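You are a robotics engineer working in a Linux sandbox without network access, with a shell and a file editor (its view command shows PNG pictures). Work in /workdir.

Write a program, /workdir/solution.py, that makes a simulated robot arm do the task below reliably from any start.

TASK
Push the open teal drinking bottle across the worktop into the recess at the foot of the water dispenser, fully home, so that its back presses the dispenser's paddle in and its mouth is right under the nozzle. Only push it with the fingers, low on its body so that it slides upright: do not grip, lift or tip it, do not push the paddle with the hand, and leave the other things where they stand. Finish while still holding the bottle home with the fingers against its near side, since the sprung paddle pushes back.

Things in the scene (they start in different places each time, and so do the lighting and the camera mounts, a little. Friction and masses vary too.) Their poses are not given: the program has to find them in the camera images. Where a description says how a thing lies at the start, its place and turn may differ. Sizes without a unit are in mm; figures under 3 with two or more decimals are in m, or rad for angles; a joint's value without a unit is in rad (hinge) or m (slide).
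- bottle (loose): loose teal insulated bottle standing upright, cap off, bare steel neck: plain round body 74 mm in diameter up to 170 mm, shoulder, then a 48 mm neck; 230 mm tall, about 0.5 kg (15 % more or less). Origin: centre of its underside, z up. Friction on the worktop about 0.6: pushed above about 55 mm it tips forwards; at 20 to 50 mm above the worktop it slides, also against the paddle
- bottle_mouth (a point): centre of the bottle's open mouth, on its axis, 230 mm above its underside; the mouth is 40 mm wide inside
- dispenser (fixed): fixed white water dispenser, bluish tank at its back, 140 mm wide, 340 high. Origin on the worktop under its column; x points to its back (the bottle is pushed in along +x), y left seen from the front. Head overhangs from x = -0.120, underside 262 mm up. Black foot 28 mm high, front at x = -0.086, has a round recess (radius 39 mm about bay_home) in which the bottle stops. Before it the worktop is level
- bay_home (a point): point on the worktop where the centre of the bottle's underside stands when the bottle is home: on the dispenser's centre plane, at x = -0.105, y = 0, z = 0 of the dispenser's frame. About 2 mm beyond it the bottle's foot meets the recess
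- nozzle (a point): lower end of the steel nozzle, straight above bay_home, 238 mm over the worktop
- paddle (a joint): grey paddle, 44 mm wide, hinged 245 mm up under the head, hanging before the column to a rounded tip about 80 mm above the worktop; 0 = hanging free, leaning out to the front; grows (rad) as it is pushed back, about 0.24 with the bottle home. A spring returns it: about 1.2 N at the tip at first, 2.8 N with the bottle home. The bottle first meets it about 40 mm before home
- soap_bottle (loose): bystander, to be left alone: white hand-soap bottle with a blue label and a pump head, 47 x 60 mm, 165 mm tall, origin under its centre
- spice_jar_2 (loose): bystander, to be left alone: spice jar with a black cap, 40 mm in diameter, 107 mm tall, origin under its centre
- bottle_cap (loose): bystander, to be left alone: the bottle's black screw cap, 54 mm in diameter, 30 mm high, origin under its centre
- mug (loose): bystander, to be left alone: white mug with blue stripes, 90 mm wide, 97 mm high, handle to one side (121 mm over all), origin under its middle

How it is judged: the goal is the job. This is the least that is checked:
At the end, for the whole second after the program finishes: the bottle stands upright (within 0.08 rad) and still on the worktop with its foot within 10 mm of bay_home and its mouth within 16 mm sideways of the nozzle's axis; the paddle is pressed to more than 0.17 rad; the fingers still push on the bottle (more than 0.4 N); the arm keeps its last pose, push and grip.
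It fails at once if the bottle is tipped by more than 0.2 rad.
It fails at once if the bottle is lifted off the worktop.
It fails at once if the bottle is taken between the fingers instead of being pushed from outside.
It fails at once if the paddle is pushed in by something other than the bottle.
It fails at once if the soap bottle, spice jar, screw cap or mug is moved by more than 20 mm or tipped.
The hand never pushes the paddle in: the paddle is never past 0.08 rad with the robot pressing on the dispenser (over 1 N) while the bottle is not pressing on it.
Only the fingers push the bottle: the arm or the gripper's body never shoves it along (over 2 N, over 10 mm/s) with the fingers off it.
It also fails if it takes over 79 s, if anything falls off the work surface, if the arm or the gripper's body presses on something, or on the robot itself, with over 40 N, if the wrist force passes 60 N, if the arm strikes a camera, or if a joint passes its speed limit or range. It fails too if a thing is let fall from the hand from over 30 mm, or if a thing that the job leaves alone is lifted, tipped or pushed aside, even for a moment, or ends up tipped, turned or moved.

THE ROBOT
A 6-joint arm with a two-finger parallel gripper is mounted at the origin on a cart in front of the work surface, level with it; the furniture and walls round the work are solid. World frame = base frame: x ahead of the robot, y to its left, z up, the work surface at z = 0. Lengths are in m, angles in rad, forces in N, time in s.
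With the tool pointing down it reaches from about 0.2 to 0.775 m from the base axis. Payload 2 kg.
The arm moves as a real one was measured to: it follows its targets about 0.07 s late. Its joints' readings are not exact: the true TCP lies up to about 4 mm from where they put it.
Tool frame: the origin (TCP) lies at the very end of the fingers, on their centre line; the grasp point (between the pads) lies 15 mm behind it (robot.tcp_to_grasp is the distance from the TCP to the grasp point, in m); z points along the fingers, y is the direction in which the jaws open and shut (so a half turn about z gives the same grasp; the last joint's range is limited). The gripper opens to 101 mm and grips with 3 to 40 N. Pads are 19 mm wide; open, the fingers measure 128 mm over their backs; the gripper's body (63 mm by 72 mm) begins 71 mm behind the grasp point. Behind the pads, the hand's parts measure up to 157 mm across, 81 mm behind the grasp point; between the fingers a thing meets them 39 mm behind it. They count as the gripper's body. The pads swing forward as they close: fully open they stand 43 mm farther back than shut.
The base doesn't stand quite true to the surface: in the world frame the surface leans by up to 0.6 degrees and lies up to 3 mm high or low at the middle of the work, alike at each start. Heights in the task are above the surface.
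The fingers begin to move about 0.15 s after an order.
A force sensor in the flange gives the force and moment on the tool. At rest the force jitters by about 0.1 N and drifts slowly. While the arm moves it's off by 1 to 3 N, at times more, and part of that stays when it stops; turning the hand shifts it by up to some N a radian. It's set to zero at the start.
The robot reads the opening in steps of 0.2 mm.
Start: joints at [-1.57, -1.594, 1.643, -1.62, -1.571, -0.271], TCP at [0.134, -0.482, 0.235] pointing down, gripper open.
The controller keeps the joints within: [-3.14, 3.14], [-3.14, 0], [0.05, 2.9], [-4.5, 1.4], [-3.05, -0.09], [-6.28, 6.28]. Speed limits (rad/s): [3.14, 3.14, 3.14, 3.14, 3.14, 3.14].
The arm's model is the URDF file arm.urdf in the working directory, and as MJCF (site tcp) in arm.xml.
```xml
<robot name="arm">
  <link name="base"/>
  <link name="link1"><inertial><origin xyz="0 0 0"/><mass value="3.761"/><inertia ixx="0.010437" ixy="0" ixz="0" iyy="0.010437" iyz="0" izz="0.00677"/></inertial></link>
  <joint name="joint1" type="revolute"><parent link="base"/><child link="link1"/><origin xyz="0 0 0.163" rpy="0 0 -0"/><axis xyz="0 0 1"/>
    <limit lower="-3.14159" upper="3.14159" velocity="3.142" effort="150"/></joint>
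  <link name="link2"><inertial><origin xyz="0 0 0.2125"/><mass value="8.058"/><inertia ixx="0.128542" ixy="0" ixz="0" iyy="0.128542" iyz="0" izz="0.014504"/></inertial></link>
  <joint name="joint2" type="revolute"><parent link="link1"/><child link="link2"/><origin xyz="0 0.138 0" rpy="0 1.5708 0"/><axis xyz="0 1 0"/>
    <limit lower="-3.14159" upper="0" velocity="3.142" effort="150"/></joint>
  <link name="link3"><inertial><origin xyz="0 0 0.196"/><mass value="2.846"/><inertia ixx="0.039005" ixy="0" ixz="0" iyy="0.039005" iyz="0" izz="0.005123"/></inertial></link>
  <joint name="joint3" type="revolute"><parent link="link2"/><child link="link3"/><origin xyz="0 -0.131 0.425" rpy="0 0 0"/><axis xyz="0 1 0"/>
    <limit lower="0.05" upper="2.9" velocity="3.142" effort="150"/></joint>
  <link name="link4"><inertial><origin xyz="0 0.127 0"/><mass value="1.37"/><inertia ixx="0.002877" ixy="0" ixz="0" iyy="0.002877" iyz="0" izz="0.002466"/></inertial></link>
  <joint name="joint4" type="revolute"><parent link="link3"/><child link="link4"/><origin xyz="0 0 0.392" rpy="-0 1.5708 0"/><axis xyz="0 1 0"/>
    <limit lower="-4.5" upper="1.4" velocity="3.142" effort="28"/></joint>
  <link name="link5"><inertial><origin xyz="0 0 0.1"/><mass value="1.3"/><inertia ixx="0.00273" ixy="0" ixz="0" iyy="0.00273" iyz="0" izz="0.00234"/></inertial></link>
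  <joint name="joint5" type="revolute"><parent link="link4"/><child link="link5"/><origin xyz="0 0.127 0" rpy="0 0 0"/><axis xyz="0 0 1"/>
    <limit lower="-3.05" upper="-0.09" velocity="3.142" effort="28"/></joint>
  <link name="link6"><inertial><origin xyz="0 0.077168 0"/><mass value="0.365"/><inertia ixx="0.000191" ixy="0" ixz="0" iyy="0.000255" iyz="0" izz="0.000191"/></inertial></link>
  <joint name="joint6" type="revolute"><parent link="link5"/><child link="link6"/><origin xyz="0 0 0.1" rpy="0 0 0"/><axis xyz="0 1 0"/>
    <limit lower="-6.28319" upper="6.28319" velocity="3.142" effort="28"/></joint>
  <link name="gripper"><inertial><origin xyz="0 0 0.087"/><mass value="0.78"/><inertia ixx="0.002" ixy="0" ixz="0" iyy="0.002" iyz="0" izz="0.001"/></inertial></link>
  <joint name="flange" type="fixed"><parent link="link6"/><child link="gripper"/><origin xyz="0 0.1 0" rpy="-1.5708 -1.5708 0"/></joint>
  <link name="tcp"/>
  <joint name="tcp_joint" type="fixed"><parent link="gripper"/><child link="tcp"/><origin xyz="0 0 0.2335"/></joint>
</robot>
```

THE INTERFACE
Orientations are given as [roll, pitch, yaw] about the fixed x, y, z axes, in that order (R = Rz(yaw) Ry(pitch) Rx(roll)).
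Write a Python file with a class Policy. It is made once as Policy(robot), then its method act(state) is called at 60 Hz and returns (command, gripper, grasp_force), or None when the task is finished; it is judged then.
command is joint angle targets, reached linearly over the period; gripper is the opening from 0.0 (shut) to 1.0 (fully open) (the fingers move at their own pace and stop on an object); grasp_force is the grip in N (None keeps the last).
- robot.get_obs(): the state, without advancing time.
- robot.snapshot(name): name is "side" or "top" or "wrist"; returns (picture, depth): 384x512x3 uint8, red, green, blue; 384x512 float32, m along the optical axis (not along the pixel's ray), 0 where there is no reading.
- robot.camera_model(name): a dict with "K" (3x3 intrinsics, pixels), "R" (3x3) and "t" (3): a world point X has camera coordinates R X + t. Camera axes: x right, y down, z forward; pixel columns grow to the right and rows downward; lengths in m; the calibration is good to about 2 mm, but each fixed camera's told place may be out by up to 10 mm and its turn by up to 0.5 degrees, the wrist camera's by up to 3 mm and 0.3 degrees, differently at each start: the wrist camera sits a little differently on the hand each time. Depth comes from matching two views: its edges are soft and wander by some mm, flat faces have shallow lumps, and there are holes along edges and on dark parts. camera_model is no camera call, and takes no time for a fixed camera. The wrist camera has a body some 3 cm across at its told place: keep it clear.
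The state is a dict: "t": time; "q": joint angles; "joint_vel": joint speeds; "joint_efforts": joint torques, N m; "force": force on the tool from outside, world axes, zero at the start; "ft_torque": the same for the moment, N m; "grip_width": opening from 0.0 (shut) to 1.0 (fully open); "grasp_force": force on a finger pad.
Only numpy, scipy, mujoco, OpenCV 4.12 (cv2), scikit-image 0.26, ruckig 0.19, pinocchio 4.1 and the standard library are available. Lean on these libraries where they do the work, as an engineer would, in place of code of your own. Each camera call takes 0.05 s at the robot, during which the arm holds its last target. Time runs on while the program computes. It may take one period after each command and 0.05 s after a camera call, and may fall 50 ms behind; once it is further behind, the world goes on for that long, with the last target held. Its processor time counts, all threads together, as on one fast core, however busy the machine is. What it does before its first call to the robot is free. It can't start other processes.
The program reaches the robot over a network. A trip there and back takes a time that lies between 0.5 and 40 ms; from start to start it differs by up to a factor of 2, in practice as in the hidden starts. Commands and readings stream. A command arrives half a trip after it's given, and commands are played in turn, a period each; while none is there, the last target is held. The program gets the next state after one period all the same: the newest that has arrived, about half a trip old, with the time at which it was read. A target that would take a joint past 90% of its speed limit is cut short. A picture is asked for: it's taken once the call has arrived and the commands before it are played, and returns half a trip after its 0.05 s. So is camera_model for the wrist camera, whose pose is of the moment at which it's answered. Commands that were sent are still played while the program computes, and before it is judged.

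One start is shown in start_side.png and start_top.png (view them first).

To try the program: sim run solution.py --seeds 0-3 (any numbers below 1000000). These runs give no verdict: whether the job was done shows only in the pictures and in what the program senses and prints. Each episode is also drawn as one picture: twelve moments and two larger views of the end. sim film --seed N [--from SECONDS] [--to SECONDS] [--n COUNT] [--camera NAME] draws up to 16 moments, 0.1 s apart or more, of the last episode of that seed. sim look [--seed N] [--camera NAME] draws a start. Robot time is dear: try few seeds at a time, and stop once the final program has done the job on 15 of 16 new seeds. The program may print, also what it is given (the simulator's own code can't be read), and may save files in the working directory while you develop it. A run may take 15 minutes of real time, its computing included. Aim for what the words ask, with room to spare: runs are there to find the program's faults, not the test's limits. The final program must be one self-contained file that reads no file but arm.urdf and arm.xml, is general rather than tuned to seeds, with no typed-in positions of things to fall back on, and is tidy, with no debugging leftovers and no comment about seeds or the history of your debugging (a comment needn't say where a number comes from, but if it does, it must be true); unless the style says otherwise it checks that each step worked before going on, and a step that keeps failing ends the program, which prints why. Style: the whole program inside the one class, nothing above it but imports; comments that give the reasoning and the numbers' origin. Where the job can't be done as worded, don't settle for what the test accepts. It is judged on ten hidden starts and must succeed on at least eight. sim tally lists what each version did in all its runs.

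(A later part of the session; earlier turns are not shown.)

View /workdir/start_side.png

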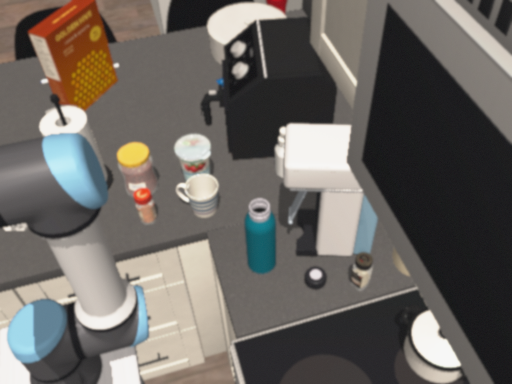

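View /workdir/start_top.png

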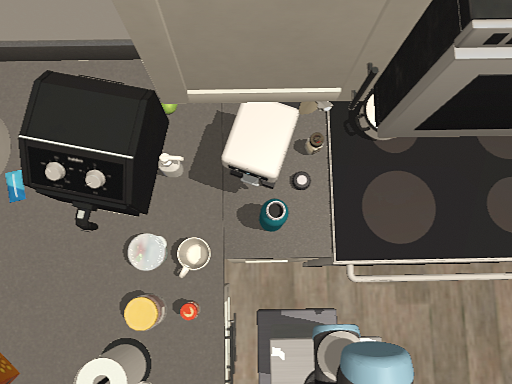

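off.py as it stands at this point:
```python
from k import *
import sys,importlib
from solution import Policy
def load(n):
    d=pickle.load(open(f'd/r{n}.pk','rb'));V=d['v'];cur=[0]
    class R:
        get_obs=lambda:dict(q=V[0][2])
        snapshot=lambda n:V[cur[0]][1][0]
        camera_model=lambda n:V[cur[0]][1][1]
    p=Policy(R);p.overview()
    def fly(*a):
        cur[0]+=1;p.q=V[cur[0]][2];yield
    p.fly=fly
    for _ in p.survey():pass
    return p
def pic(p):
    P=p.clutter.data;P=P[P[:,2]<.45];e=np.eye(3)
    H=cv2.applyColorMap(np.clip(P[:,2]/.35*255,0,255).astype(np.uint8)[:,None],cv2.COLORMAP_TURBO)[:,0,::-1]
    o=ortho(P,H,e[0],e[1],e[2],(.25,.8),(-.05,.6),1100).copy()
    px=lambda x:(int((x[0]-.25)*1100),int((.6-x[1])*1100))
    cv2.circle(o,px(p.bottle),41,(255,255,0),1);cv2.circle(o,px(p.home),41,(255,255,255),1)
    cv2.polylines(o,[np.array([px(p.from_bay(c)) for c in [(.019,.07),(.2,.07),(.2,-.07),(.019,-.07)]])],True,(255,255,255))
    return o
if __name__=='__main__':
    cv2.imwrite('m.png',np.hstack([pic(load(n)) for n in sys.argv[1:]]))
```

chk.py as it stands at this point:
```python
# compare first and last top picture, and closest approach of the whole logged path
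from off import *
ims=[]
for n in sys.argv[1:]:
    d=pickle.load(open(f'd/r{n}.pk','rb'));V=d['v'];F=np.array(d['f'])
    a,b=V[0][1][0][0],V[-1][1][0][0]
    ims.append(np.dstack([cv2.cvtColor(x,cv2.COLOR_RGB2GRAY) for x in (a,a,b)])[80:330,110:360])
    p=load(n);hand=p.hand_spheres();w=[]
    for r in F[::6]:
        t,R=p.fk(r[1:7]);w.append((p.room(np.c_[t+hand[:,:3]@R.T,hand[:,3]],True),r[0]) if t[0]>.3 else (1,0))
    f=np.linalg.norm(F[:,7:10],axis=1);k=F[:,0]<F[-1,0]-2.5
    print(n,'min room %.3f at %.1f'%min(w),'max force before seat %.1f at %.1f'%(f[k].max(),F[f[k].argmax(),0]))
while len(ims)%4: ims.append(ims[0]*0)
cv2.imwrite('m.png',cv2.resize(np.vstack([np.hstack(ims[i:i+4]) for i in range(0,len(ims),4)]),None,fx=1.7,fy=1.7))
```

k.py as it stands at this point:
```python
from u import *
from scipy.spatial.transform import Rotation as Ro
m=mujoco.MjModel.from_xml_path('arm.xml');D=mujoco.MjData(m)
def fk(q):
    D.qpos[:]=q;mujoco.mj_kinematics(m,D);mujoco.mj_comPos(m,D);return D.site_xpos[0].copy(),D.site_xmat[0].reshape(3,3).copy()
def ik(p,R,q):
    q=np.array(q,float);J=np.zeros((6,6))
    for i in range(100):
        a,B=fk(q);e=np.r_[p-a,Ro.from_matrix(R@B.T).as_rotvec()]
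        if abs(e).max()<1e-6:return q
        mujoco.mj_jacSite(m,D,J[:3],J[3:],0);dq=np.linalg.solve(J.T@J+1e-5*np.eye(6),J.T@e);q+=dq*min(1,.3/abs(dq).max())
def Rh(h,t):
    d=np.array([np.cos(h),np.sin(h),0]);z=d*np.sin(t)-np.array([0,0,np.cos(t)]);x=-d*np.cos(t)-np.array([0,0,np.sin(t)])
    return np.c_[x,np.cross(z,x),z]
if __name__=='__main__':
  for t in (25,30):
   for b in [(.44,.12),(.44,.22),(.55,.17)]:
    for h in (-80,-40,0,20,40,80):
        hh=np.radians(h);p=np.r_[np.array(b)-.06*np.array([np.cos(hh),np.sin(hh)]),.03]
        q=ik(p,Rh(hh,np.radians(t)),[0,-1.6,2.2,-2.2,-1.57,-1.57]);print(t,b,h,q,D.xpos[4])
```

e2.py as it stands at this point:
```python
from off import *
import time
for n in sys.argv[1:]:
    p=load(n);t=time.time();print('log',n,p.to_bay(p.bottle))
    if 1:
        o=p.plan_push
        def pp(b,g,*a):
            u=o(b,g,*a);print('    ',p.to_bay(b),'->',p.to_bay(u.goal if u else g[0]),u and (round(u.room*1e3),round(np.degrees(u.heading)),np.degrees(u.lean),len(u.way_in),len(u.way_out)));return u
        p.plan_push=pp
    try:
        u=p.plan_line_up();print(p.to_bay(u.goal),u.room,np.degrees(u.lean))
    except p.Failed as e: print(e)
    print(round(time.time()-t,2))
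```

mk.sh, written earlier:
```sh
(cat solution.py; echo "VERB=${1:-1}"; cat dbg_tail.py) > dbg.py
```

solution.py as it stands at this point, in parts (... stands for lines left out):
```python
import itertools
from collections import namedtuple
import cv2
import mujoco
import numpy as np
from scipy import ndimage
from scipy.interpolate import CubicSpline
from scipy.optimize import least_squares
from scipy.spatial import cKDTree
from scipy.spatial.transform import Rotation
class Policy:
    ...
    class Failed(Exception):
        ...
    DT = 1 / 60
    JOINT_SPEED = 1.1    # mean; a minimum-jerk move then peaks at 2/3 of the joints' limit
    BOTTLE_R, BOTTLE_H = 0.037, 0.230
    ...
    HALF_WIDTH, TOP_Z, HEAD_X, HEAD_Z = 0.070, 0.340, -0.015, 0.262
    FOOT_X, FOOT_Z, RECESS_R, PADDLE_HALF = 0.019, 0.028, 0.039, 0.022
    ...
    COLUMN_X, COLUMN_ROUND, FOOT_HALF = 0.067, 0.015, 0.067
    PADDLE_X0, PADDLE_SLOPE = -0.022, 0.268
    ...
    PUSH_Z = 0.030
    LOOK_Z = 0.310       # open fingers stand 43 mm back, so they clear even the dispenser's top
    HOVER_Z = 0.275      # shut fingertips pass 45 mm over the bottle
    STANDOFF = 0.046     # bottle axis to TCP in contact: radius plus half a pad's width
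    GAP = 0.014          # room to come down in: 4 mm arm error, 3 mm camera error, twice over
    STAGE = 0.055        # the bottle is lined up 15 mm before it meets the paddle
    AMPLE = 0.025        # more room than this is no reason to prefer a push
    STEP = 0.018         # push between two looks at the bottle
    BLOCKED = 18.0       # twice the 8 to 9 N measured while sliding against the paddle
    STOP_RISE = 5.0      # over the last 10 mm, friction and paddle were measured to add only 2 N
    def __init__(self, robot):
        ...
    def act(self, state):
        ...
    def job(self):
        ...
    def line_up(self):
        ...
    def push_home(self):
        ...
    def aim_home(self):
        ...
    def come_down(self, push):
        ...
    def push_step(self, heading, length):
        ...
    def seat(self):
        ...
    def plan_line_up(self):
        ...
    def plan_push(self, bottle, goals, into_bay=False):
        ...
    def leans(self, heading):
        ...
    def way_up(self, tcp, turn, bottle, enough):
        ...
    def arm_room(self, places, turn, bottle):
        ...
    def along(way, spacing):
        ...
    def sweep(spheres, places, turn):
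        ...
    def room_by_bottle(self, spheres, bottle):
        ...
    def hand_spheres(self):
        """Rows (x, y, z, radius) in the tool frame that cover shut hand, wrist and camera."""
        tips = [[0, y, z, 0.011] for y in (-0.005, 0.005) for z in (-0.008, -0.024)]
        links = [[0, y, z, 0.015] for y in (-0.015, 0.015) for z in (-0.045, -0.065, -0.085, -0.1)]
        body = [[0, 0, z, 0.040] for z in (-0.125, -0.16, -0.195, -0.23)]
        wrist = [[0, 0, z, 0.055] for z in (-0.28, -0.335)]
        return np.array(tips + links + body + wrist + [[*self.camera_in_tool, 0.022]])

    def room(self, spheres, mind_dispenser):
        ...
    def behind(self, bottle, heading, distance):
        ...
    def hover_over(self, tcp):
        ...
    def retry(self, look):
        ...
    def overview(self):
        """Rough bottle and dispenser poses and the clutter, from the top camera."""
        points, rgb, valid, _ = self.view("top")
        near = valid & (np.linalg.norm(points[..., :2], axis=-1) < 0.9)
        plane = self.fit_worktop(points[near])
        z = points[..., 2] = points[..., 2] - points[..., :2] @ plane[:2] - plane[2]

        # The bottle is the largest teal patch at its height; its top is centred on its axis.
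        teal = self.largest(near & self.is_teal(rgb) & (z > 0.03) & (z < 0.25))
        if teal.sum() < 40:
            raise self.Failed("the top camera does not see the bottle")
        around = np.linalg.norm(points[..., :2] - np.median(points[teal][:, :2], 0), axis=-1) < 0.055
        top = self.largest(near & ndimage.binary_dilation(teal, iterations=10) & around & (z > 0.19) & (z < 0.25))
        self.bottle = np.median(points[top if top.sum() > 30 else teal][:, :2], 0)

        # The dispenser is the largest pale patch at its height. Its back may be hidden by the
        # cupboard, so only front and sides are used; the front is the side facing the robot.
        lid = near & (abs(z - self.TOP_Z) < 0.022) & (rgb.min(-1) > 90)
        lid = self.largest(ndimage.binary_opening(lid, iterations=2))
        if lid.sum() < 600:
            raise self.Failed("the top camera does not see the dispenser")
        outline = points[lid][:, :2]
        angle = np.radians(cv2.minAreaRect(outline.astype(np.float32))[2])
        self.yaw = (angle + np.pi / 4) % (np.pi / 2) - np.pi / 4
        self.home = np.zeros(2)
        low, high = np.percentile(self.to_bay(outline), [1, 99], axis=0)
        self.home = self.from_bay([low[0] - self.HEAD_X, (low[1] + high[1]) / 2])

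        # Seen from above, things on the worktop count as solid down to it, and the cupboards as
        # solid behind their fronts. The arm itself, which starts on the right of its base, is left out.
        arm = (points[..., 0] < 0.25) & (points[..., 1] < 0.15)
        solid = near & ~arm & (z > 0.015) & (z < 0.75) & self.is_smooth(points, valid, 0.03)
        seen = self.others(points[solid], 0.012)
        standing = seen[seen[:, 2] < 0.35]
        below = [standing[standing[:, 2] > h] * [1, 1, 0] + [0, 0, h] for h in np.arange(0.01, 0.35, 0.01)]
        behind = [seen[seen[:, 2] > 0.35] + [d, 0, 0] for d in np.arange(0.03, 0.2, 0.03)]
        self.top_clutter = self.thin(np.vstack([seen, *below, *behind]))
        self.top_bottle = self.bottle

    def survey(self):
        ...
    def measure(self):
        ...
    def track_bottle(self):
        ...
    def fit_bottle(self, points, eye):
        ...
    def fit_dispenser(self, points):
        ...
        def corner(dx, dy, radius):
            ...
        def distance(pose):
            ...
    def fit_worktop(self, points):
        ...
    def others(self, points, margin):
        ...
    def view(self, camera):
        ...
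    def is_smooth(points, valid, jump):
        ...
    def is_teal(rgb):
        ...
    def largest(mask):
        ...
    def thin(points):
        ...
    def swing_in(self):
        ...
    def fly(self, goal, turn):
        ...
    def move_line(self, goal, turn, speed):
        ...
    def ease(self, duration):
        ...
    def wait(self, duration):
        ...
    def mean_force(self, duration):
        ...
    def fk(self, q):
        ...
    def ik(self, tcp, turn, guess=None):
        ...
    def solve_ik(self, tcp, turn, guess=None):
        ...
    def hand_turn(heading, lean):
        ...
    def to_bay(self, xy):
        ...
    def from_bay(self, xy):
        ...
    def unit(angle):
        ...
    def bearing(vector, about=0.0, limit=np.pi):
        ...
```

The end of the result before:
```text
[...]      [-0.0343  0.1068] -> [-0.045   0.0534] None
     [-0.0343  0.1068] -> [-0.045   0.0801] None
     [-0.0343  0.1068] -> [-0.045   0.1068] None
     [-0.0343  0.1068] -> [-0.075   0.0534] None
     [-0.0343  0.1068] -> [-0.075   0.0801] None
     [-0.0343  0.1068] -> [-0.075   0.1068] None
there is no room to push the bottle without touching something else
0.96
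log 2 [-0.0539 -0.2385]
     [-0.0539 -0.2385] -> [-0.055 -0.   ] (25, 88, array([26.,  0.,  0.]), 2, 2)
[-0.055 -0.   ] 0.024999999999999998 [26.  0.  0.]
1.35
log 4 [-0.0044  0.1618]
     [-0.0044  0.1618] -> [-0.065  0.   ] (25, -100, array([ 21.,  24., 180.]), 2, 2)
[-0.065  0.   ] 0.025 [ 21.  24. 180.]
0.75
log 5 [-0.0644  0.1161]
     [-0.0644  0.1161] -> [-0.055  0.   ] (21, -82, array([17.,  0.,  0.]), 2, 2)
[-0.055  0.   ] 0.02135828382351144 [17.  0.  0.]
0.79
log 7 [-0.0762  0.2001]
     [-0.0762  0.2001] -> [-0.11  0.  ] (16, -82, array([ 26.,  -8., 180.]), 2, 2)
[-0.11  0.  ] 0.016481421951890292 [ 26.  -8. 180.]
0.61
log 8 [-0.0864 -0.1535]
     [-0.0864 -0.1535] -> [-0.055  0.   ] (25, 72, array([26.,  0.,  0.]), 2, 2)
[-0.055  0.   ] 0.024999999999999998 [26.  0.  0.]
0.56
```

```bash
cd /workdir; cat > e3.py <<'E'
from off import *
p=load(1);hand=p.hand_spheres();b=p.bottle
for g in [(-.045,.072),(-.045,.109),(-.045,.145),(-.075,.072)]:
  g=p.from_bay(g);h=p.bearing(g-b);s=p.behind(b,h,.06);e=p.behind(g,h,.046);r=[]
  for lean,T in p.leans(h):
    if p.room_by_bottle(p.sweep(hand[4:],[e],T),g)<.004: continue
    a=p.room(p.sweep(hand,p.along([s,e],.015),T),True)
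    if a>.003: r.append((round(a*1e3),round(1e3*p.arm_room([s],T,b)),round(1e3*p.arm_room([e],T,g)),round(1e3*p.way_up(s,T,b,.02)[0]),np.degrees(lean).round().tolist()))
  print(np.degrees(h));[print('  ',x) for x in sorted(r)[::-1][:8]]
E
python3 e3.py; sh mk.sh 1; sim run dbg.py --seeds 1006;  sim run dbg.py --seeds 59
```

```text
-127.52260698857492
   (3, -15, -31, 0, [26.0, -8.0, 180.0])
-145.05240034836743
   (8, -27, -28, 0, [26.0, -8.0, 180.0])
-167.51206274561966
-135.54185758792207
   (6, -24, -30, 0, [26.0, -8.0, 180.0])
seed 1006: ran (53.78 s, 1.37 s of it while the program computed)
  peaks (forces smoothed over 0.04 s; joint_speed as a share of its limit): {'wrist_N': 14.3, 'joint_speed': 0.65}
  printed:
    log 10
    top [574.3 129.6] [561.3 265.5] -2.9
     view t5.1 [580.1 121.7] [564.9 265.2] rel [-15.3 143.5] -5.1 -3.4
     view t7.5 [577.6 120.6] [562.4 263.5] rel [-15.1 142.9] -5.1 -3.2
    Bottle -28 mm before home, -141 mm off the centre line
     lean [ 13. -16. 180.] goal [ -45. -106.] hd 149 4
    Pushing 81 mm, with 21 mm or more of room round the hand
      t13.2 bay [  29.6 -136.6] moved [ 0.6 -4.9] off [60.6 -4.9] F [-0.3 -0. ] -0.2
      t14.4 bay [  13.8 -134.1] moved [15.9 -0.3] off [47.9 -0.3] F [-0.5  0. ] -1.6
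      t15.3 bay [  -2.8 -127.2] moved [17.9  1. ] off [47.7  1.1] F [-1.4 -0.3] -1.5
      t16.2 bay [ -19.5 -120.8] moved [17.9  1.5] off [47.6  1.3] F [-1.1 -0.8] -0.9
      t17.1 bay [ -36.3 -113.9] moved [18.1  1.1] off [47.7  0.1] F [-1.4 -0.2] -1.2
      t17.8 bay [ -47.  -109.7] moved [11.4  0.9] off [47.7 -1.4] F [-1.7 -0.7] -1.1
     view t20.8 [508.7 161.3] [564.7 264.6] rel [ 56.  103.2] -5.0 -3.5
     view t23.2 [506.5 160.3] [562.2 263.4] rel [ 55.7 103.1] -5.2 -3.6
    Bottle 46 mm before home, -108 mm off the centre line
     lean [26.  0.  0.] goal [-55.  -0.] hd 89 2
    Pushing 108 mm, with 25 mm or more of room round the hand
      t29.3 bay [ -42.3 -104.4] moved [ 3.  -4.4] off [63.  -4.4] F [0.3 0.1] 0.0
      t30.6 bay [-46.9 -93.4] moved [14.3 -0.7] off [46.3 -0.7] F [-1.3  1.1] -1.1
      t31.5 bay [-48.1 -75.4] moved [18.  -0.2] off [46.3 -0.1] F [-1.1 -0.1] -0.9
      t32.4 bay [-49.2 -57.5] moved [18.  -0.3] off [46.3 -0.1] F [-1.7  0.3] -0.9
      t33.3 bay [-50.7 -39.6] moved [18.   0.1] off [46.2  0.5] F [-0.6 -1. ] -1.4
      t34.2 bay [-52.1 -21.6] moved [18.1 -0. ] off [46.3  0.4] F [-2.   0.5] -0.7
      t35.1 bay [-53.5  -3.7] moved [17.9  0. ] off [46.2  0.6] F [-1.4  0.2] -1.2
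      t35.7 bay [-53.9   0.2] moved [ 3.9 -0. ] off [46.3  1.1] F [-1.6 -0.1] -1.4
     view t39.2 [512.8 269.6] [565.2 265.7] rel [52.4 -3.9] -5.6 -2.7
     view t41.6 [510.4 267.8] [562.3 262.8] rel [51.9 -5. ] -4.9 -2.5
    Bottle 52 mm before home, -0 mm off the centre line
     lean [26.  0.  0.] goal [0. 0.] hd -5 2
    Pushing 52 mm, with 25 mm or more of room round the hand
      t45.0 bay [-50.3  -0.2] moved [2.  0.2] off [62.   0.2] F [-0.   0.1] 0.1
      t46.2 bay [-38.3  -0.2] moved [14. -0.] off [46. -0.] F [-2.9 -0. ] 1.9
      t47.1 bay [-20.4  -0.2] moved [17.9 -0.2] off [45.9 -0.3] F [-3.7 -0.2] 2.6
      t47.8 bay [-8.  -0.1] moved [12.4 -0. ] off [45.9 -0.1] F [-4.4 -0. ] 3.8
      t52.1 bay [1.1 0. ] moved [9.1 0.1] off [45.4  0. ] F [-12.4  -1.3] 9.0
    Home to within (+1.1, +0.0) mm, held with 12.3 N
seed 1006 drawn, picture: /workdir/pics/film_25_1006.png
1 run
seed 59: ran (38.88 s, 0.55 s of it while the program computed)
  peaks (forces smoothed over 0.04 s; joint_speed as a share of its limit): {'wrist_N': 15.58, 'joint_speed': 0.65}
  printed:
    log 11
    top [519.5 300. ] [563.  145.4] 10.6
     view t4.7 [534.7 309. ] [569.  150.6] rel [  34.2 -158.4] 10.8 0.6
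     view t7.1 [531.9 306.4] [566.3 148.1] rel [  34.4 -158.3] 10.5 0.6
    Bottle 5 mm before home, +162 mm off the centre line
     lean [ 21.  24. 180.] goal [-65.  -0.] hd -100 2
    Pushing 173 mm, with 25 mm or more of room round the hand
      t11.0 bay [ -7.7 161.5] moved [ 1.6 -2.8] off [61.6 -2.8] F [0.1 0.2] -0.2
      t12.3 bay [-10.7 147.8] moved [15.4 -0.8] off [47.4 -0.8] F [-1.7  0.4] 0.1
      t13.1 bay [-17.6 131.2] moved [18.  -0.6] off [47.4 -0.5] F [-1.3  0.7] -0.6
      t14.0 bay [-24.4 114.5] moved [18.  -0.6] off [47.4 -0.3] F [-1.9  0.8] 1.1
      t14.9 bay [-31.2  97.8] moved [18.  -0.5] off [47.4 -0.1] F [-2.2  0.8] 0.0
      t15.8 bay [-37.9  81. ] moved [18.  -0.4] off [47.4  0.1] F [-1.2  0.2] -0.2
      t16.6 bay [-44.5  64.3] moved [18.  -0.3] off [47.4  0.4] F [-1.3  0.7] -0.4
      t17.5 bay [-51.   47.5] moved [18.1 -0.3] off [47.4  0.6] F [-1.4  0.3] -0.6
      t18.4 bay [-57.5  30.6] moved [18.  -0.2] off [47.4  1. ] F [-0.9  0.8] -0.1
      t19.3 bay [-63.8  13.8] moved [18. -0.] off [47.4  1.5] F [-1.7  0.1] 0.6
      t20.0 bay [-68.5   1.3] moved [13.4 -0. ] off [47.3  2.3] F [-1.8  0.3] 0.2
     view t23.6 [496.4 136.7] [566.2 148.5] rel [69.7 11.8] 10.4 -0.6
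     view t25.9 [499.  139.1] [568.9 151.1] rel [70. 12.] 10.4 -0.4
    Bottle 71 mm before home, +1 mm off the centre line
     lean [26.  0.  0.] goal [0. 0.] hd 9 2
    Pushing 71 mm, with 25 mm or more of room round the hand
      t29.2 bay [-69.7   0.7] moved [ 1.1 -0.1] off [61.1 -0.1] F [0.1 0. ] -0.3
      t30.5 bay [-57.    0.6] moved [13.8  0.1] off [45.8  0.1] F [-2.1  0. ] -0.0
      t31.3 bay [-39.2   0.2] moved [17.9  0. ] off [45.7  0.2] F [-2.9 -1.4] 1.7
      t32.2 bay [-21.2  -0.3] moved [17.9  0. ] off [45.6  0.6] F [-4.3 -0.4] 3.0
      t32.9 bay [-8.  -0.5] moved [13.2  0.1] off [45.6  1.2] F [-5.2  0.3] 2.9
      t37.3 bay [ 1.4 -0.3] moved [9.3 0.4] off [45.1  1.4] F [-12.9  -0.1] 9.0
    Home to within (+1.4, -0.3) mm, held with 12.9 N
seed 59 drawn, picture: /workdir/pics/film_26_59.png
1 run
```

```bash
cd /workdir; python3 chk.py 10 11; python3 -c "
from k import *
V=pickle.load(open('d/r10.pk','rb'))['v'];W=pickle.load(open('d/r11.pk','rb'))['v']
cv2.imwrite('m2.png',np.hstack([V[3][1][0][0],V[6][1][0][0],W[6][1][0][0]])[...,::-1])"
```

View /workdir/pics/film_25_1006.png

View /workdir/m.png

View /workdir/m2.png

```text
10 min room 0.021 at 13.0 max force before seat 8.2 at 2.5
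11 min room 0.025 at 2.0 max force before seat 9.5 at 2.7
```

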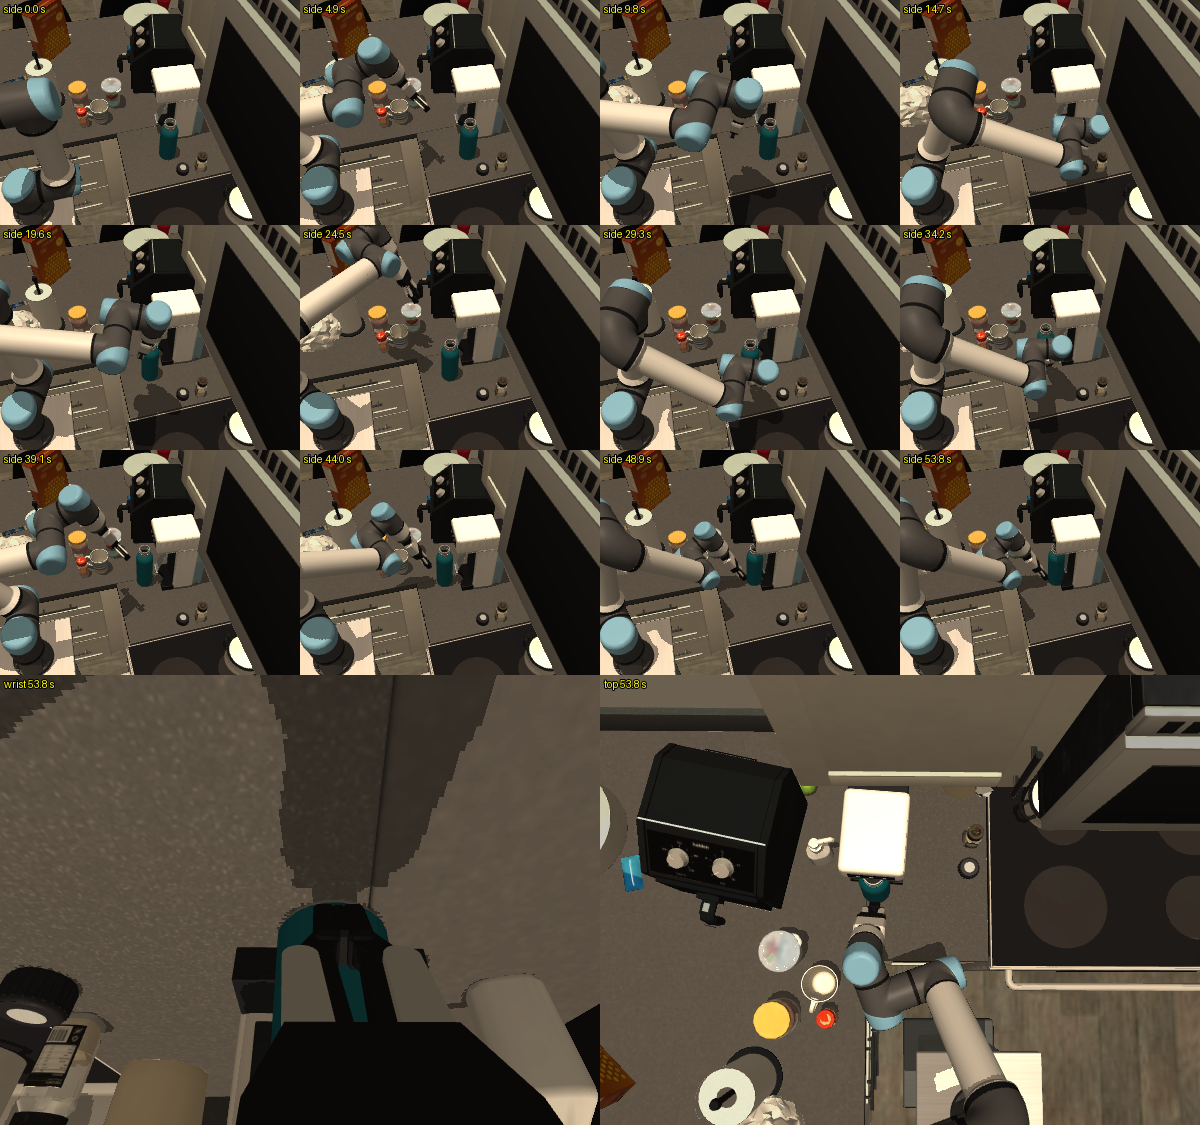

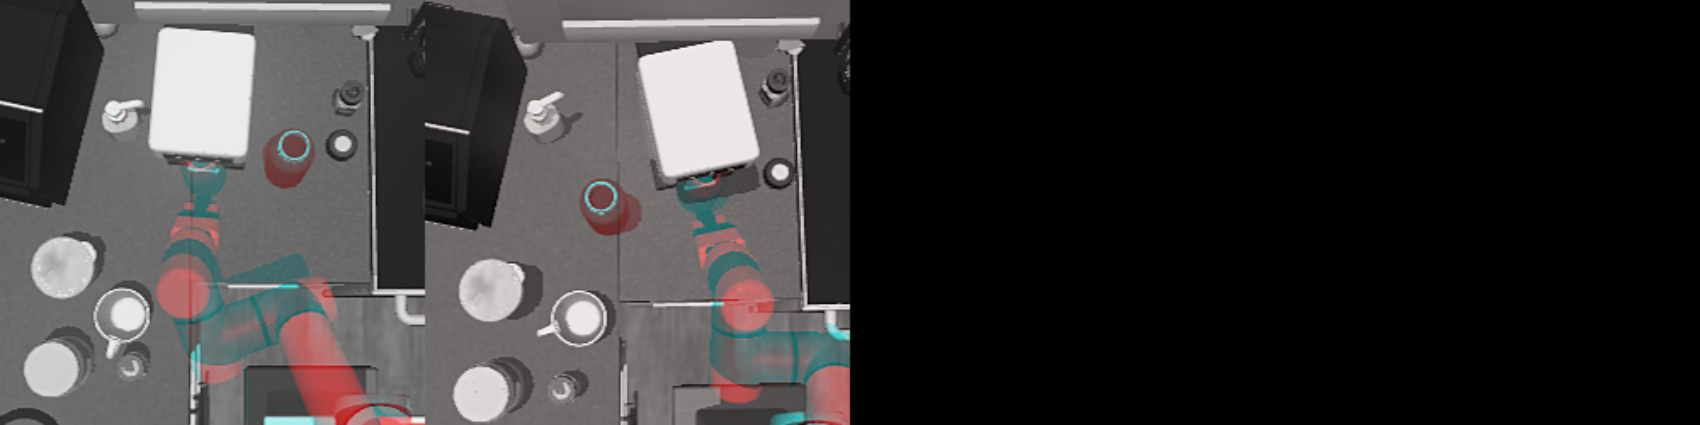

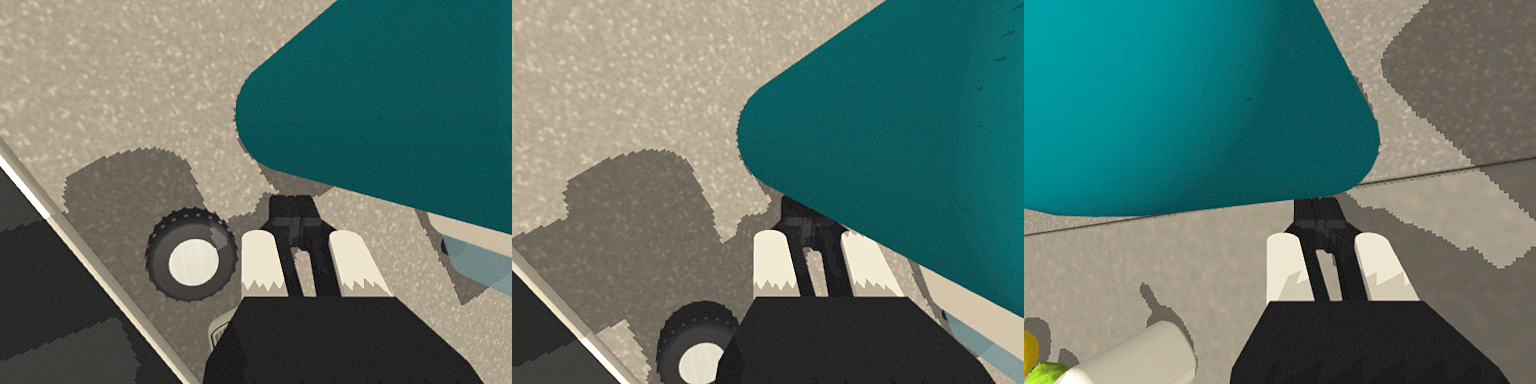

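```bash
cd /workdir; python3 - <<'E'
s=open('solution.py').read()
a="        return np.array(tips + links + body + wrist + [[*self.camera_in_tool, 0.022]])\n"
assert a in s
s=s.replace(a,"""        x, y, z = self.camera_in_tool
        camera = [[x, y, z, 0.022], [0.6 * x, 0.6 * y, z, 0.012]]   # and room for a mount
        return np.array(tips + links + body + wrist + camera)
""")
open('solution.py','w').write(s)
E
python3 e2.py 9 4 7 | grep -v '^    '; awk 'length>120' solution.py; grep -n -A3 "Seen from above" solution.py; sed -n 12,26p solution.py; sim run solution.py --seeds 2000-2007
```

```text
log 9 [ 0.0279 -0.1413]
[-0.045 -0.106] 0.020622849384801897 [ 13. -16. 180.]
2.1
log 4 [-0.0044  0.1618]
[-0.065  0.   ] 0.025 [ 21.  24. 180.]
0.67
log 7 [-0.0762  0.2001]
[-0.11  0.  ] 0.016481421951890292 [ 26.  -8. 180.]
0.58
399:        # Seen from above, things on the worktop count as solid down to it, and the cupboards as
400-        # solid behind their fronts. The arm itself, which starts on the right of its base, is left out.
401-        arm = (points[..., 0] < 0.25) & (points[..., 1] < 0.15)
402-        solid = near & ~arm & (z > 0.015) & (z < 0.75) & self.is_smooth(points, valid, 0.03)


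class Policy:
    """Pushes the bottle into the dispenser's bay with the shut fingertips.

    1. The top camera finds bottle, dispenser and clutter, to a centimetre or two.
    2. Two wrist views measure where the bay lies from the bottle, to a millimetre or two.
    3. A bottle that stands off the dispenser's centre line is pushed onto it, or, if it stands
       beside the dispenser, first drawn out to the front; back to 2.
    4. The bottle is pushed down the centre line, seated by force and held there.

    The bay frame has the dispenser's axes and its origin at bay_home. Units: m, rad, N, s.
    """

    class Failed(Exception):
seed 2000: ran (35.38 s, 0.88 s of it while the program computed)
  peaks (forces smoothed over 0.04 s; joint_speed as a share of its limit): {'wrist_N': 16.18, 'joint_speed': 0.65}
  printed:
    Bottle 76 mm before home, -93 mm off the centre line
    Pushing 95 mm, with 25 mm or more of room round the hand
    Bottle 54 mm before home, -0 mm off the centre line
    Pushing 54 mm, with 25 mm or more of room round the hand
    Home to within (+1.6, +0.4) mm, held with 12.9 N
seed 2001: ran (29.47 s, 0.65 s of it while the program computed)
  peaks (forces smoothed over 0.04 s; joint_speed as a share of its limit): {'wrist_N': 15.84, 'joint_speed': 0.65}
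  printed:
    Bottle 77 mm before home, -11 mm off the centre line
    Pushing 25 mm, with 25 mm or more of room round the hand
    Bottle 55 mm before home, -1 mm off the centre line
    Pushing 55 mm, with 25 mm or more of room round the hand
    Home to within (+1.6, -0.5) mm, held with 12.5 N
seed 2002: ran (39.0 s, 0.82 s of it while the program computed)
  peaks (forces smoothed over 0.04 s; joint_speed as a share of its limit): {'wrist_N': 12.3, 'joint_speed': 0.65}
  printed:
    Bottle 86 mm before home, -173 mm off the centre line
    Pushing 176 mm, with 25 mm or more of room round the hand
    Bottle 52 mm before home, -2 mm off the centre line
    Pushing 52 mm, with 25 mm or more of room round the hand
    Home to within (+1.5, +0.4) mm, held with 10.6 N
seed 2003: ran (39.19 s, 0.75 s of it while the program computed)
  peaks (forces smoothed over 0.04 s; joint_speed as a share of its limit): {'wrist_N': 14.69, 'joint_speed': 0.65}
  printed:
    Bottle 149 mm before home, -154 mm off the centre line
    Pushing 180 mm, with 25 mm or more of room round the hand
    Bottle 51 mm before home, -2 mm off the centre line
    Pushing 51 mm, with 25 mm or more of room round the hand
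    Home to within (+1.4, +0.3) mm, held with 11.8 N
seed 2004: ran (32.66 s, 0.65 s of it while the program computed)
  peaks (forces smoothed over 0.04 s; joint_speed as a share of its limit): {'wrist_N': 15.24, 'joint_speed': 0.65}
  printed:
    Bottle 87 mm before home, -59 mm off the centre line
    Pushing 68 mm, with 25 mm or more of room round the hand
    Bottle 54 mm before home, -1 mm off the centre line
    Pushing 54 mm, with 25 mm or more of room round the hand
    Home to within (+1.5, +0.1) mm, held with 12.9 N
seed 2005: ran (24.08 s, 0.26 s of it while the program computed)
  peaks (forces smoothed over 0.04 s; joint_speed as a share of its limit): {'wrist_N': 15.38, 'joint_speed': 0.65}
  printed:
    Bottle 161 mm before home, +4 mm off the centre line
    Pushing 161 mm, with 25 mm or more of room round the hand
    Home to within (+1.3, +2.0) mm, held with 12.7 N
seed 2006: ran (49.48 s, 1.62 s of it while the program computed)
  peaks (forces smoothed over 0.04 s; joint_speed as a share of its limit): {'wrist_N': 14.56, 'joint_speed': 0.65}
  printed:
    Bottle 186 mm before home, +59 mm off the centre line
    Pushing 141 mm, with 23 mm or more of room round the hand
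    Bottle 46 mm before home, +48 mm off the centre line
    Pushing 49 mm, with 25 mm or more of room round the hand
    Bottle 57 mm before home, -0 mm off the centre line
    Pushing 57 mm, with 25 mm or more of room round the hand
    Home to within (+2.2, -0.4) mm, held with 11.7 N
seed 2007: ran (28.48 s, 0.38 s of it while the program computed)
  peaks (forces smoothed over 0.04 s; joint_speed as a share of its limit): {'wrist_N': 15.52, 'joint_speed': 0.65}
  printed:
    Bottle 83 mm before home, +9 mm off the centre line
    Pushing 29 mm, with 25 mm or more of room round the hand
    Bottle 55 mm before home, +0 mm off the centre line
    Pushing 55 mm, with 25 mm or more of room round the hand
    Home to within (+0.9, +0.9) mm, held with 12.3 N
seed 2000 drawn, picture: /workdir/pics/film_34_2000.png
seed 2001 drawn, picture: /workdir/pics/film_34_2001.png
seed 2002 drawn, picture: /workdir/pics/film_34_2002.png
seed 2003 drawn, picture: /workdir/pics/film_34_2003.png
seed 2004 drawn, picture: /workdir/pics/film_34_2004.png
seed 2005 drawn, picture: /workdir/pics/film_34_2005.png
seed 2006 drawn, picture: /workdir/pics/film_34_2006.png
seed 2007 drawn, picture: /workdir/pics/film_34_2007.png
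8 run
```

```bash
cd /workdir; sim run solution.py --seeds 2008-2015 | grep -v drawn; python3 -c "
import cv2,numpy as np,glob
T=[];W=[]
for s in range(2000,2016):
    f=cv2.imread(glob.glob(f'pics/film_*_{s}.png')[-1])
    a=cv2.resize(f[20:200,70:250],(300,300));b=cv2.resize(f[470:650,970:1150],(300,300))
    W.append(cv2.putText(np.hstack([a,b]),str(s),(5,20),0,.6,(0,255,0),2))
    T.append(cv2.putText(f[770:1050,730:1030].copy(),str(s),(5,20),0,.6,(0,255,0),2))
W+=[W[0]*0]*2
cv2.imwrite('m.png',np.vstack([np.hstack(W[i:i+3]) for i in range(0,18,3)]))
cv2.imwrite('m2.png',np.vstack([np.hstack(T[i:i+4]) for i in range(0,16,4)]))"; sim tally
```

View /workdir/m.png

View /workdir/m2.png

```text
seed 2008: ran (35.59 s, 0.77 s of it while the program computed)
  peaks (forces smoothed over 0.04 s; joint_speed as a share of its limit): {'wrist_N': 12.72, 'joint_speed': 0.65}
  printed:
    Bottle 128 mm before home, -112 mm off the centre line
    Pushing 134 mm, with 25 mm or more of room round the hand
    Bottle 54 mm before home, +0 mm off the centre line
    Pushing 54 mm, with 25 mm or more of room round the hand
    Home to within (+0.5, +0.6) mm, held with 11.1 N
seed 2009: ran (35.2 s, 0.64 s of it while the program computed)
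  peaks (forces smoothed over 0.04 s; joint_speed as a share of its limit): {'wrist_N': 14.78, 'joint_speed': 0.65}
  printed:
    Bottle 85 mm before home, -85 mm off the centre line
    Pushing 91 mm, with 25 mm or more of room round the hand
    Bottle 55 mm before home, +0 mm off the centre line
    Pushing 55 mm, with 25 mm or more of room round the hand
    Home to within (+1.4, +0.7) mm, held with 12.3 N
seed 2010: ran (31.52 s, 0.53 s of it while the program computed)
  peaks (forces smoothed over 0.04 s; joint_speed as a share of its limit): {'wrist_N': 15.6, 'joint_speed': 0.65}
  printed:
    Bottle 91 mm before home, -37 mm off the centre line
    Pushing 51 mm, with 25 mm or more of room round the hand
    Bottle 55 mm before home, +0 mm off the centre line
    Pushing 55 mm, with 25 mm or more of room round the hand
    Home to within (+0.8, +0.5) mm, held with 12.7 N
seed 2011: ran (32.41 s, 0.55 s of it while the program computed)
  peaks (forces smoothed over 0.04 s; joint_speed as a share of its limit): {'wrist_N': 12.89, 'joint_speed': 0.65}
  printed:
    Bottle 77 mm before home, -52 mm off the centre line
    Pushing 57 mm, with 25 mm or more of room round the hand
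    Bottle 56 mm before home, +0 mm off the centre line
    Pushing 56 mm, with 25 mm or more of room round the hand
    Home to within (+1.3, +1.0) mm, held with 11.5 N
seed 2012: ran (29.37 s, 0.42 s of it while the program computed)
  peaks (forces smoothed over 0.04 s; joint_speed as a share of its limit): {'wrist_N': 16.42, 'joint_speed': 0.65}
  printed:
    Bottle 79 mm before home, +17 mm off the centre line
    Pushing 30 mm, with 25 mm or more of room round the hand
    Bottle 55 mm before home, -0 mm off the centre line
    Pushing 55 mm, with 25 mm or more of room round the hand
    Home to within (+1.2, +0.9) mm, held with 13.0 N
seed 2013: ran (22.2 s, 0.26 s of it while the program computed)
  peaks (forces smoothed over 0.04 s; joint_speed as a share of its limit): {'wrist_N': 14.51, 'joint_speed': 0.65}
  printed:
    Bottle 120 mm before home, +11 mm off the centre line
    Pushing 120 mm, with 25 mm or more of room round the hand
    Home to within (+1.4, -0.4) mm, held with 11.5 N
seed 2014: ran (33.14 s, 0.59 s of it while the program computed)
  peaks (forces smoothed over 0.04 s; joint_speed as a share of its limit): {'wrist_N': 15.65, 'joint_speed': 0.65}
  printed:
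    Bottle 137 mm before home, +61 mm off the centre line
    Pushing 94 mm, with 25 mm or more of room round the hand
    Bottle 64 mm before home, +0 mm off the centre line
    Pushing 64 mm, with 25 mm or more of room round the hand
    Home to within (+1.2, +1.3) mm, held with 12.5 N
seed 2015: ran (29.56 s, 0.36 s of it while the program computed)
  peaks (forces smoothed over 0.04 s; joint_speed as a share of its limit): {'wrist_N': 15.76, 'joint_speed': 0.65}
  printed:
    Bottle 101 mm before home, +15 mm off the centre line
    Pushing 49 mm, with 25 mm or more of room round the hand
    Bottle 56 mm before home, -2 mm off the centre line
    Pushing 56 mm, with 25 mm or more of room round the hand
    Home to within (+1.2, +0.0) mm, held with 13.7 N
8 run
version 1, dump.py: 3 runs, on seeds 1-3; peak wrist force 0 N, highest fall 0 mm, largest shift of a thing to be left alone 0 mm
version 2, look.py: 2 runs, on seeds 1,12; peak wrist force 1 N, highest fall 0 mm, largest shift of a thing to be left alone 0 mm
version 3, dbg.py: 1 runs, on seeds 1; peak wrist force 17 N, highest fall 0 mm, largest shift of a thing to be left alone 0 mm
version 4, dbg.py: 3 runs, on seeds 28,58,61; peak wrist force 63 N, highest fall 0 mm, largest shift of a thing to be left alone 0 mm
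version 5, dbg.py: 3 runs, on seeds 42,59,61; peak wrist force 17 N, highest fall 0 mm, largest shift of a thing to be left alone 0 mm
version 6, dbg.py: 3 runs, on seeds 42,44,57; peak wrist force 15 N, highest fall 0 mm, largest shift of a thing to be left alone 0 mm
version 7, solution.py: 8 runs, on seeds 1000-1007; peak wrist force 17 N, highest fall 0 mm, largest shift of a thing to be left alone 0 mm
version 8, dbg.py: 1 runs, on seeds 1006; peak wrist force 2 N, highest fall 0 mm, largest shift of a thing to be left alone 0 mm
version 9, dbg.py: 2 runs, on seeds 59,1006; peak wrist force 16 N, highest fall 0 mm, largest shift of a thing to be left alone 0 mm
version 10, solution.py as it stands: 16 runs, on seeds 2000-2015; peak wrist force 16 N, highest fall 0 mm, largest shift of a thing to be left alone 0 mm
```

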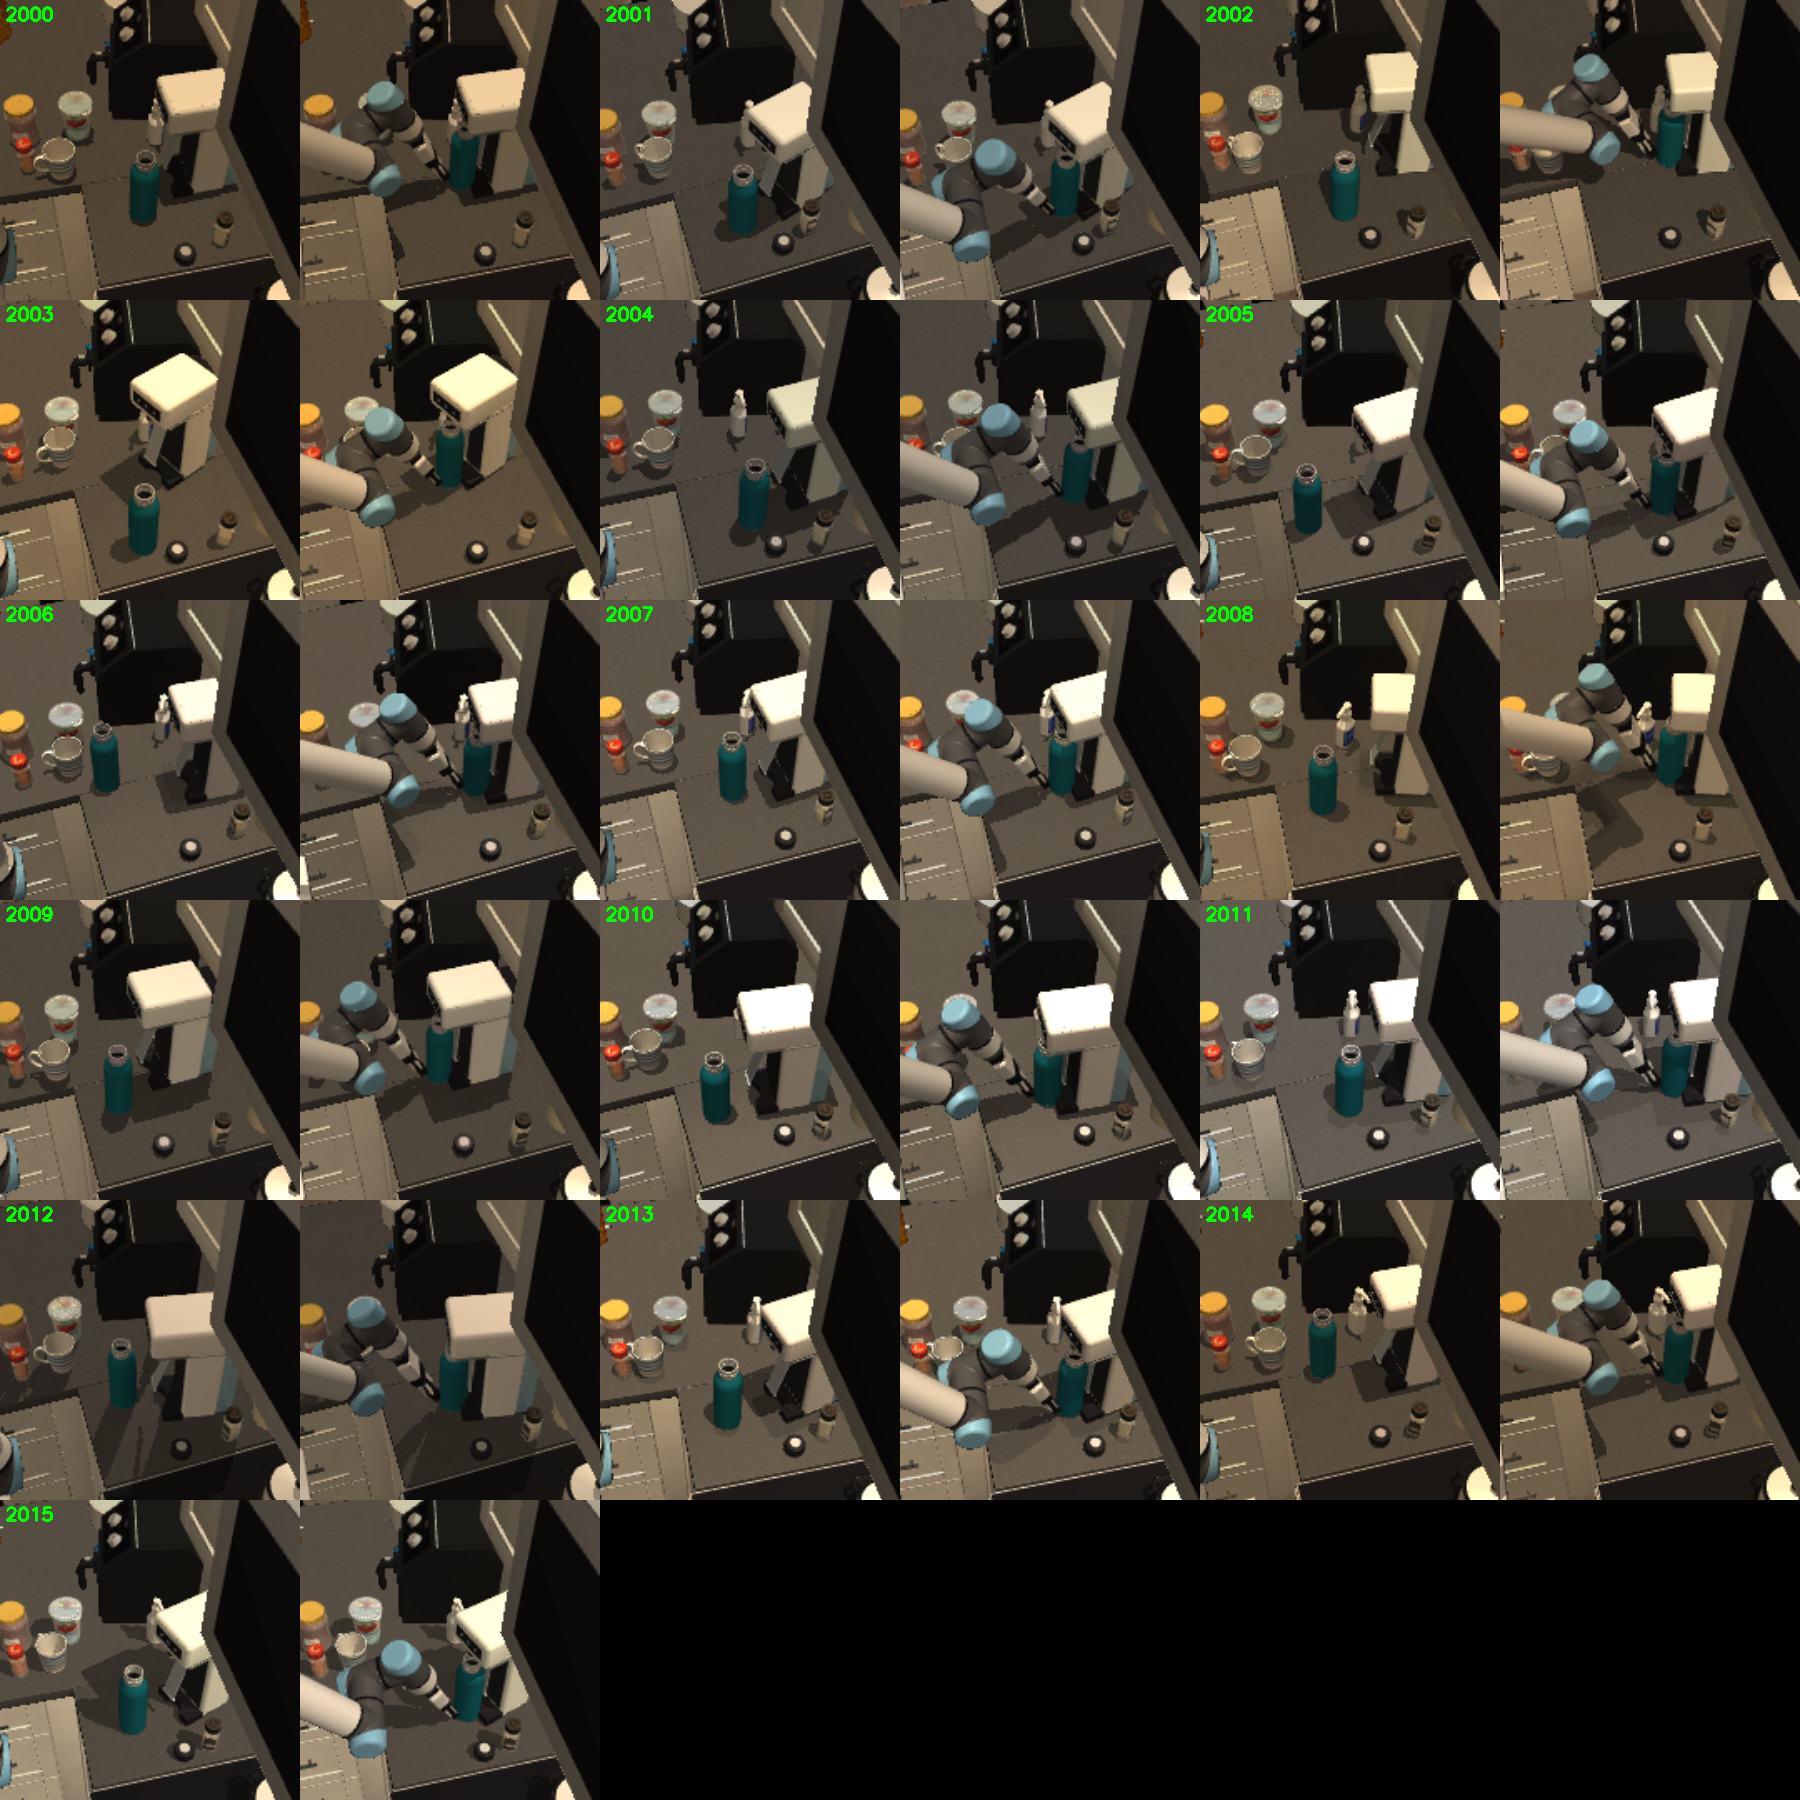

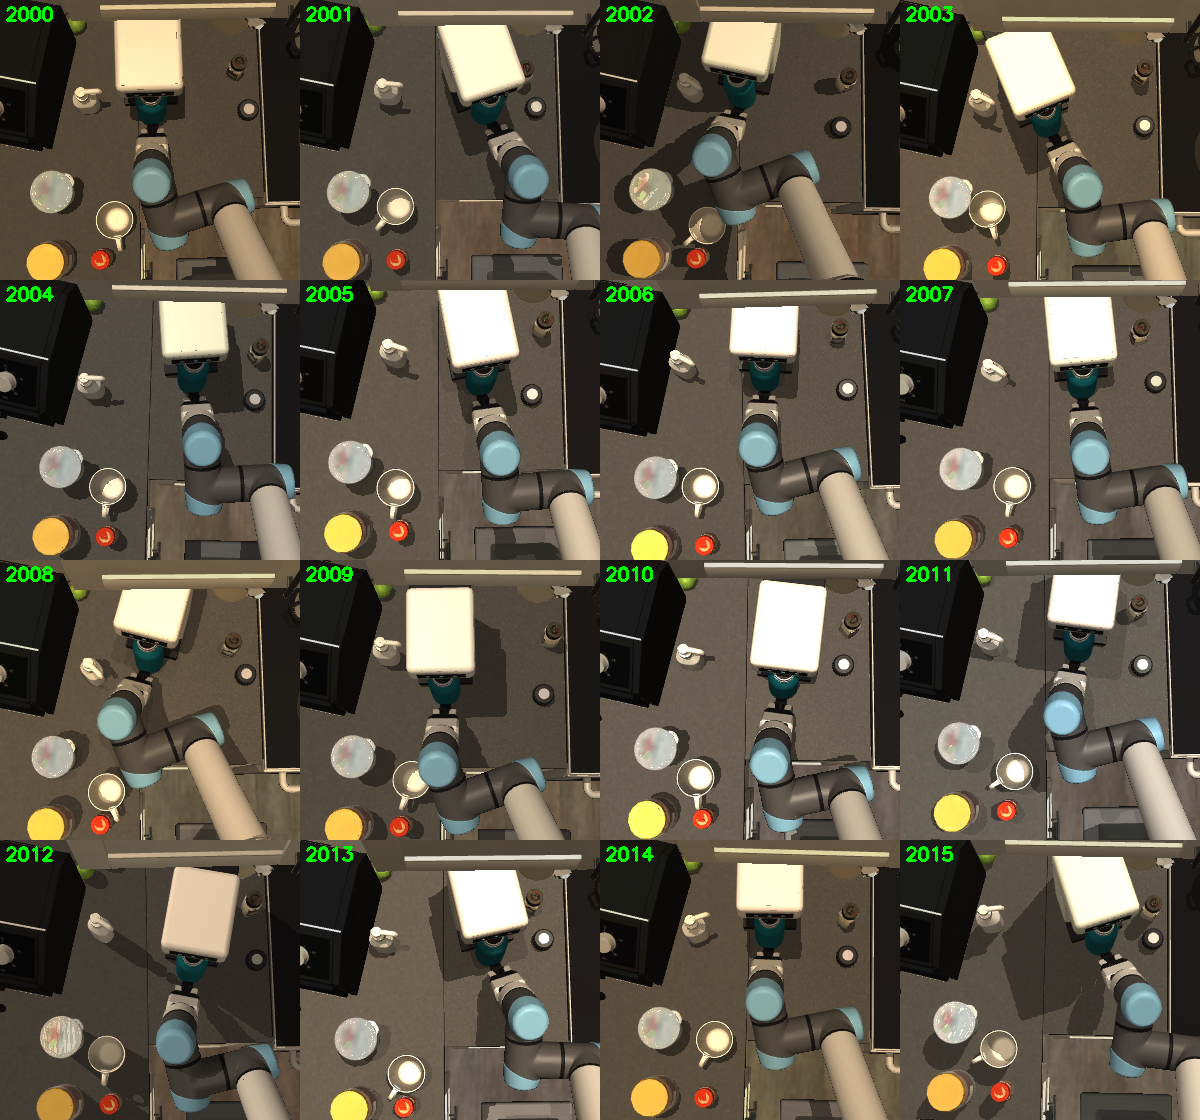

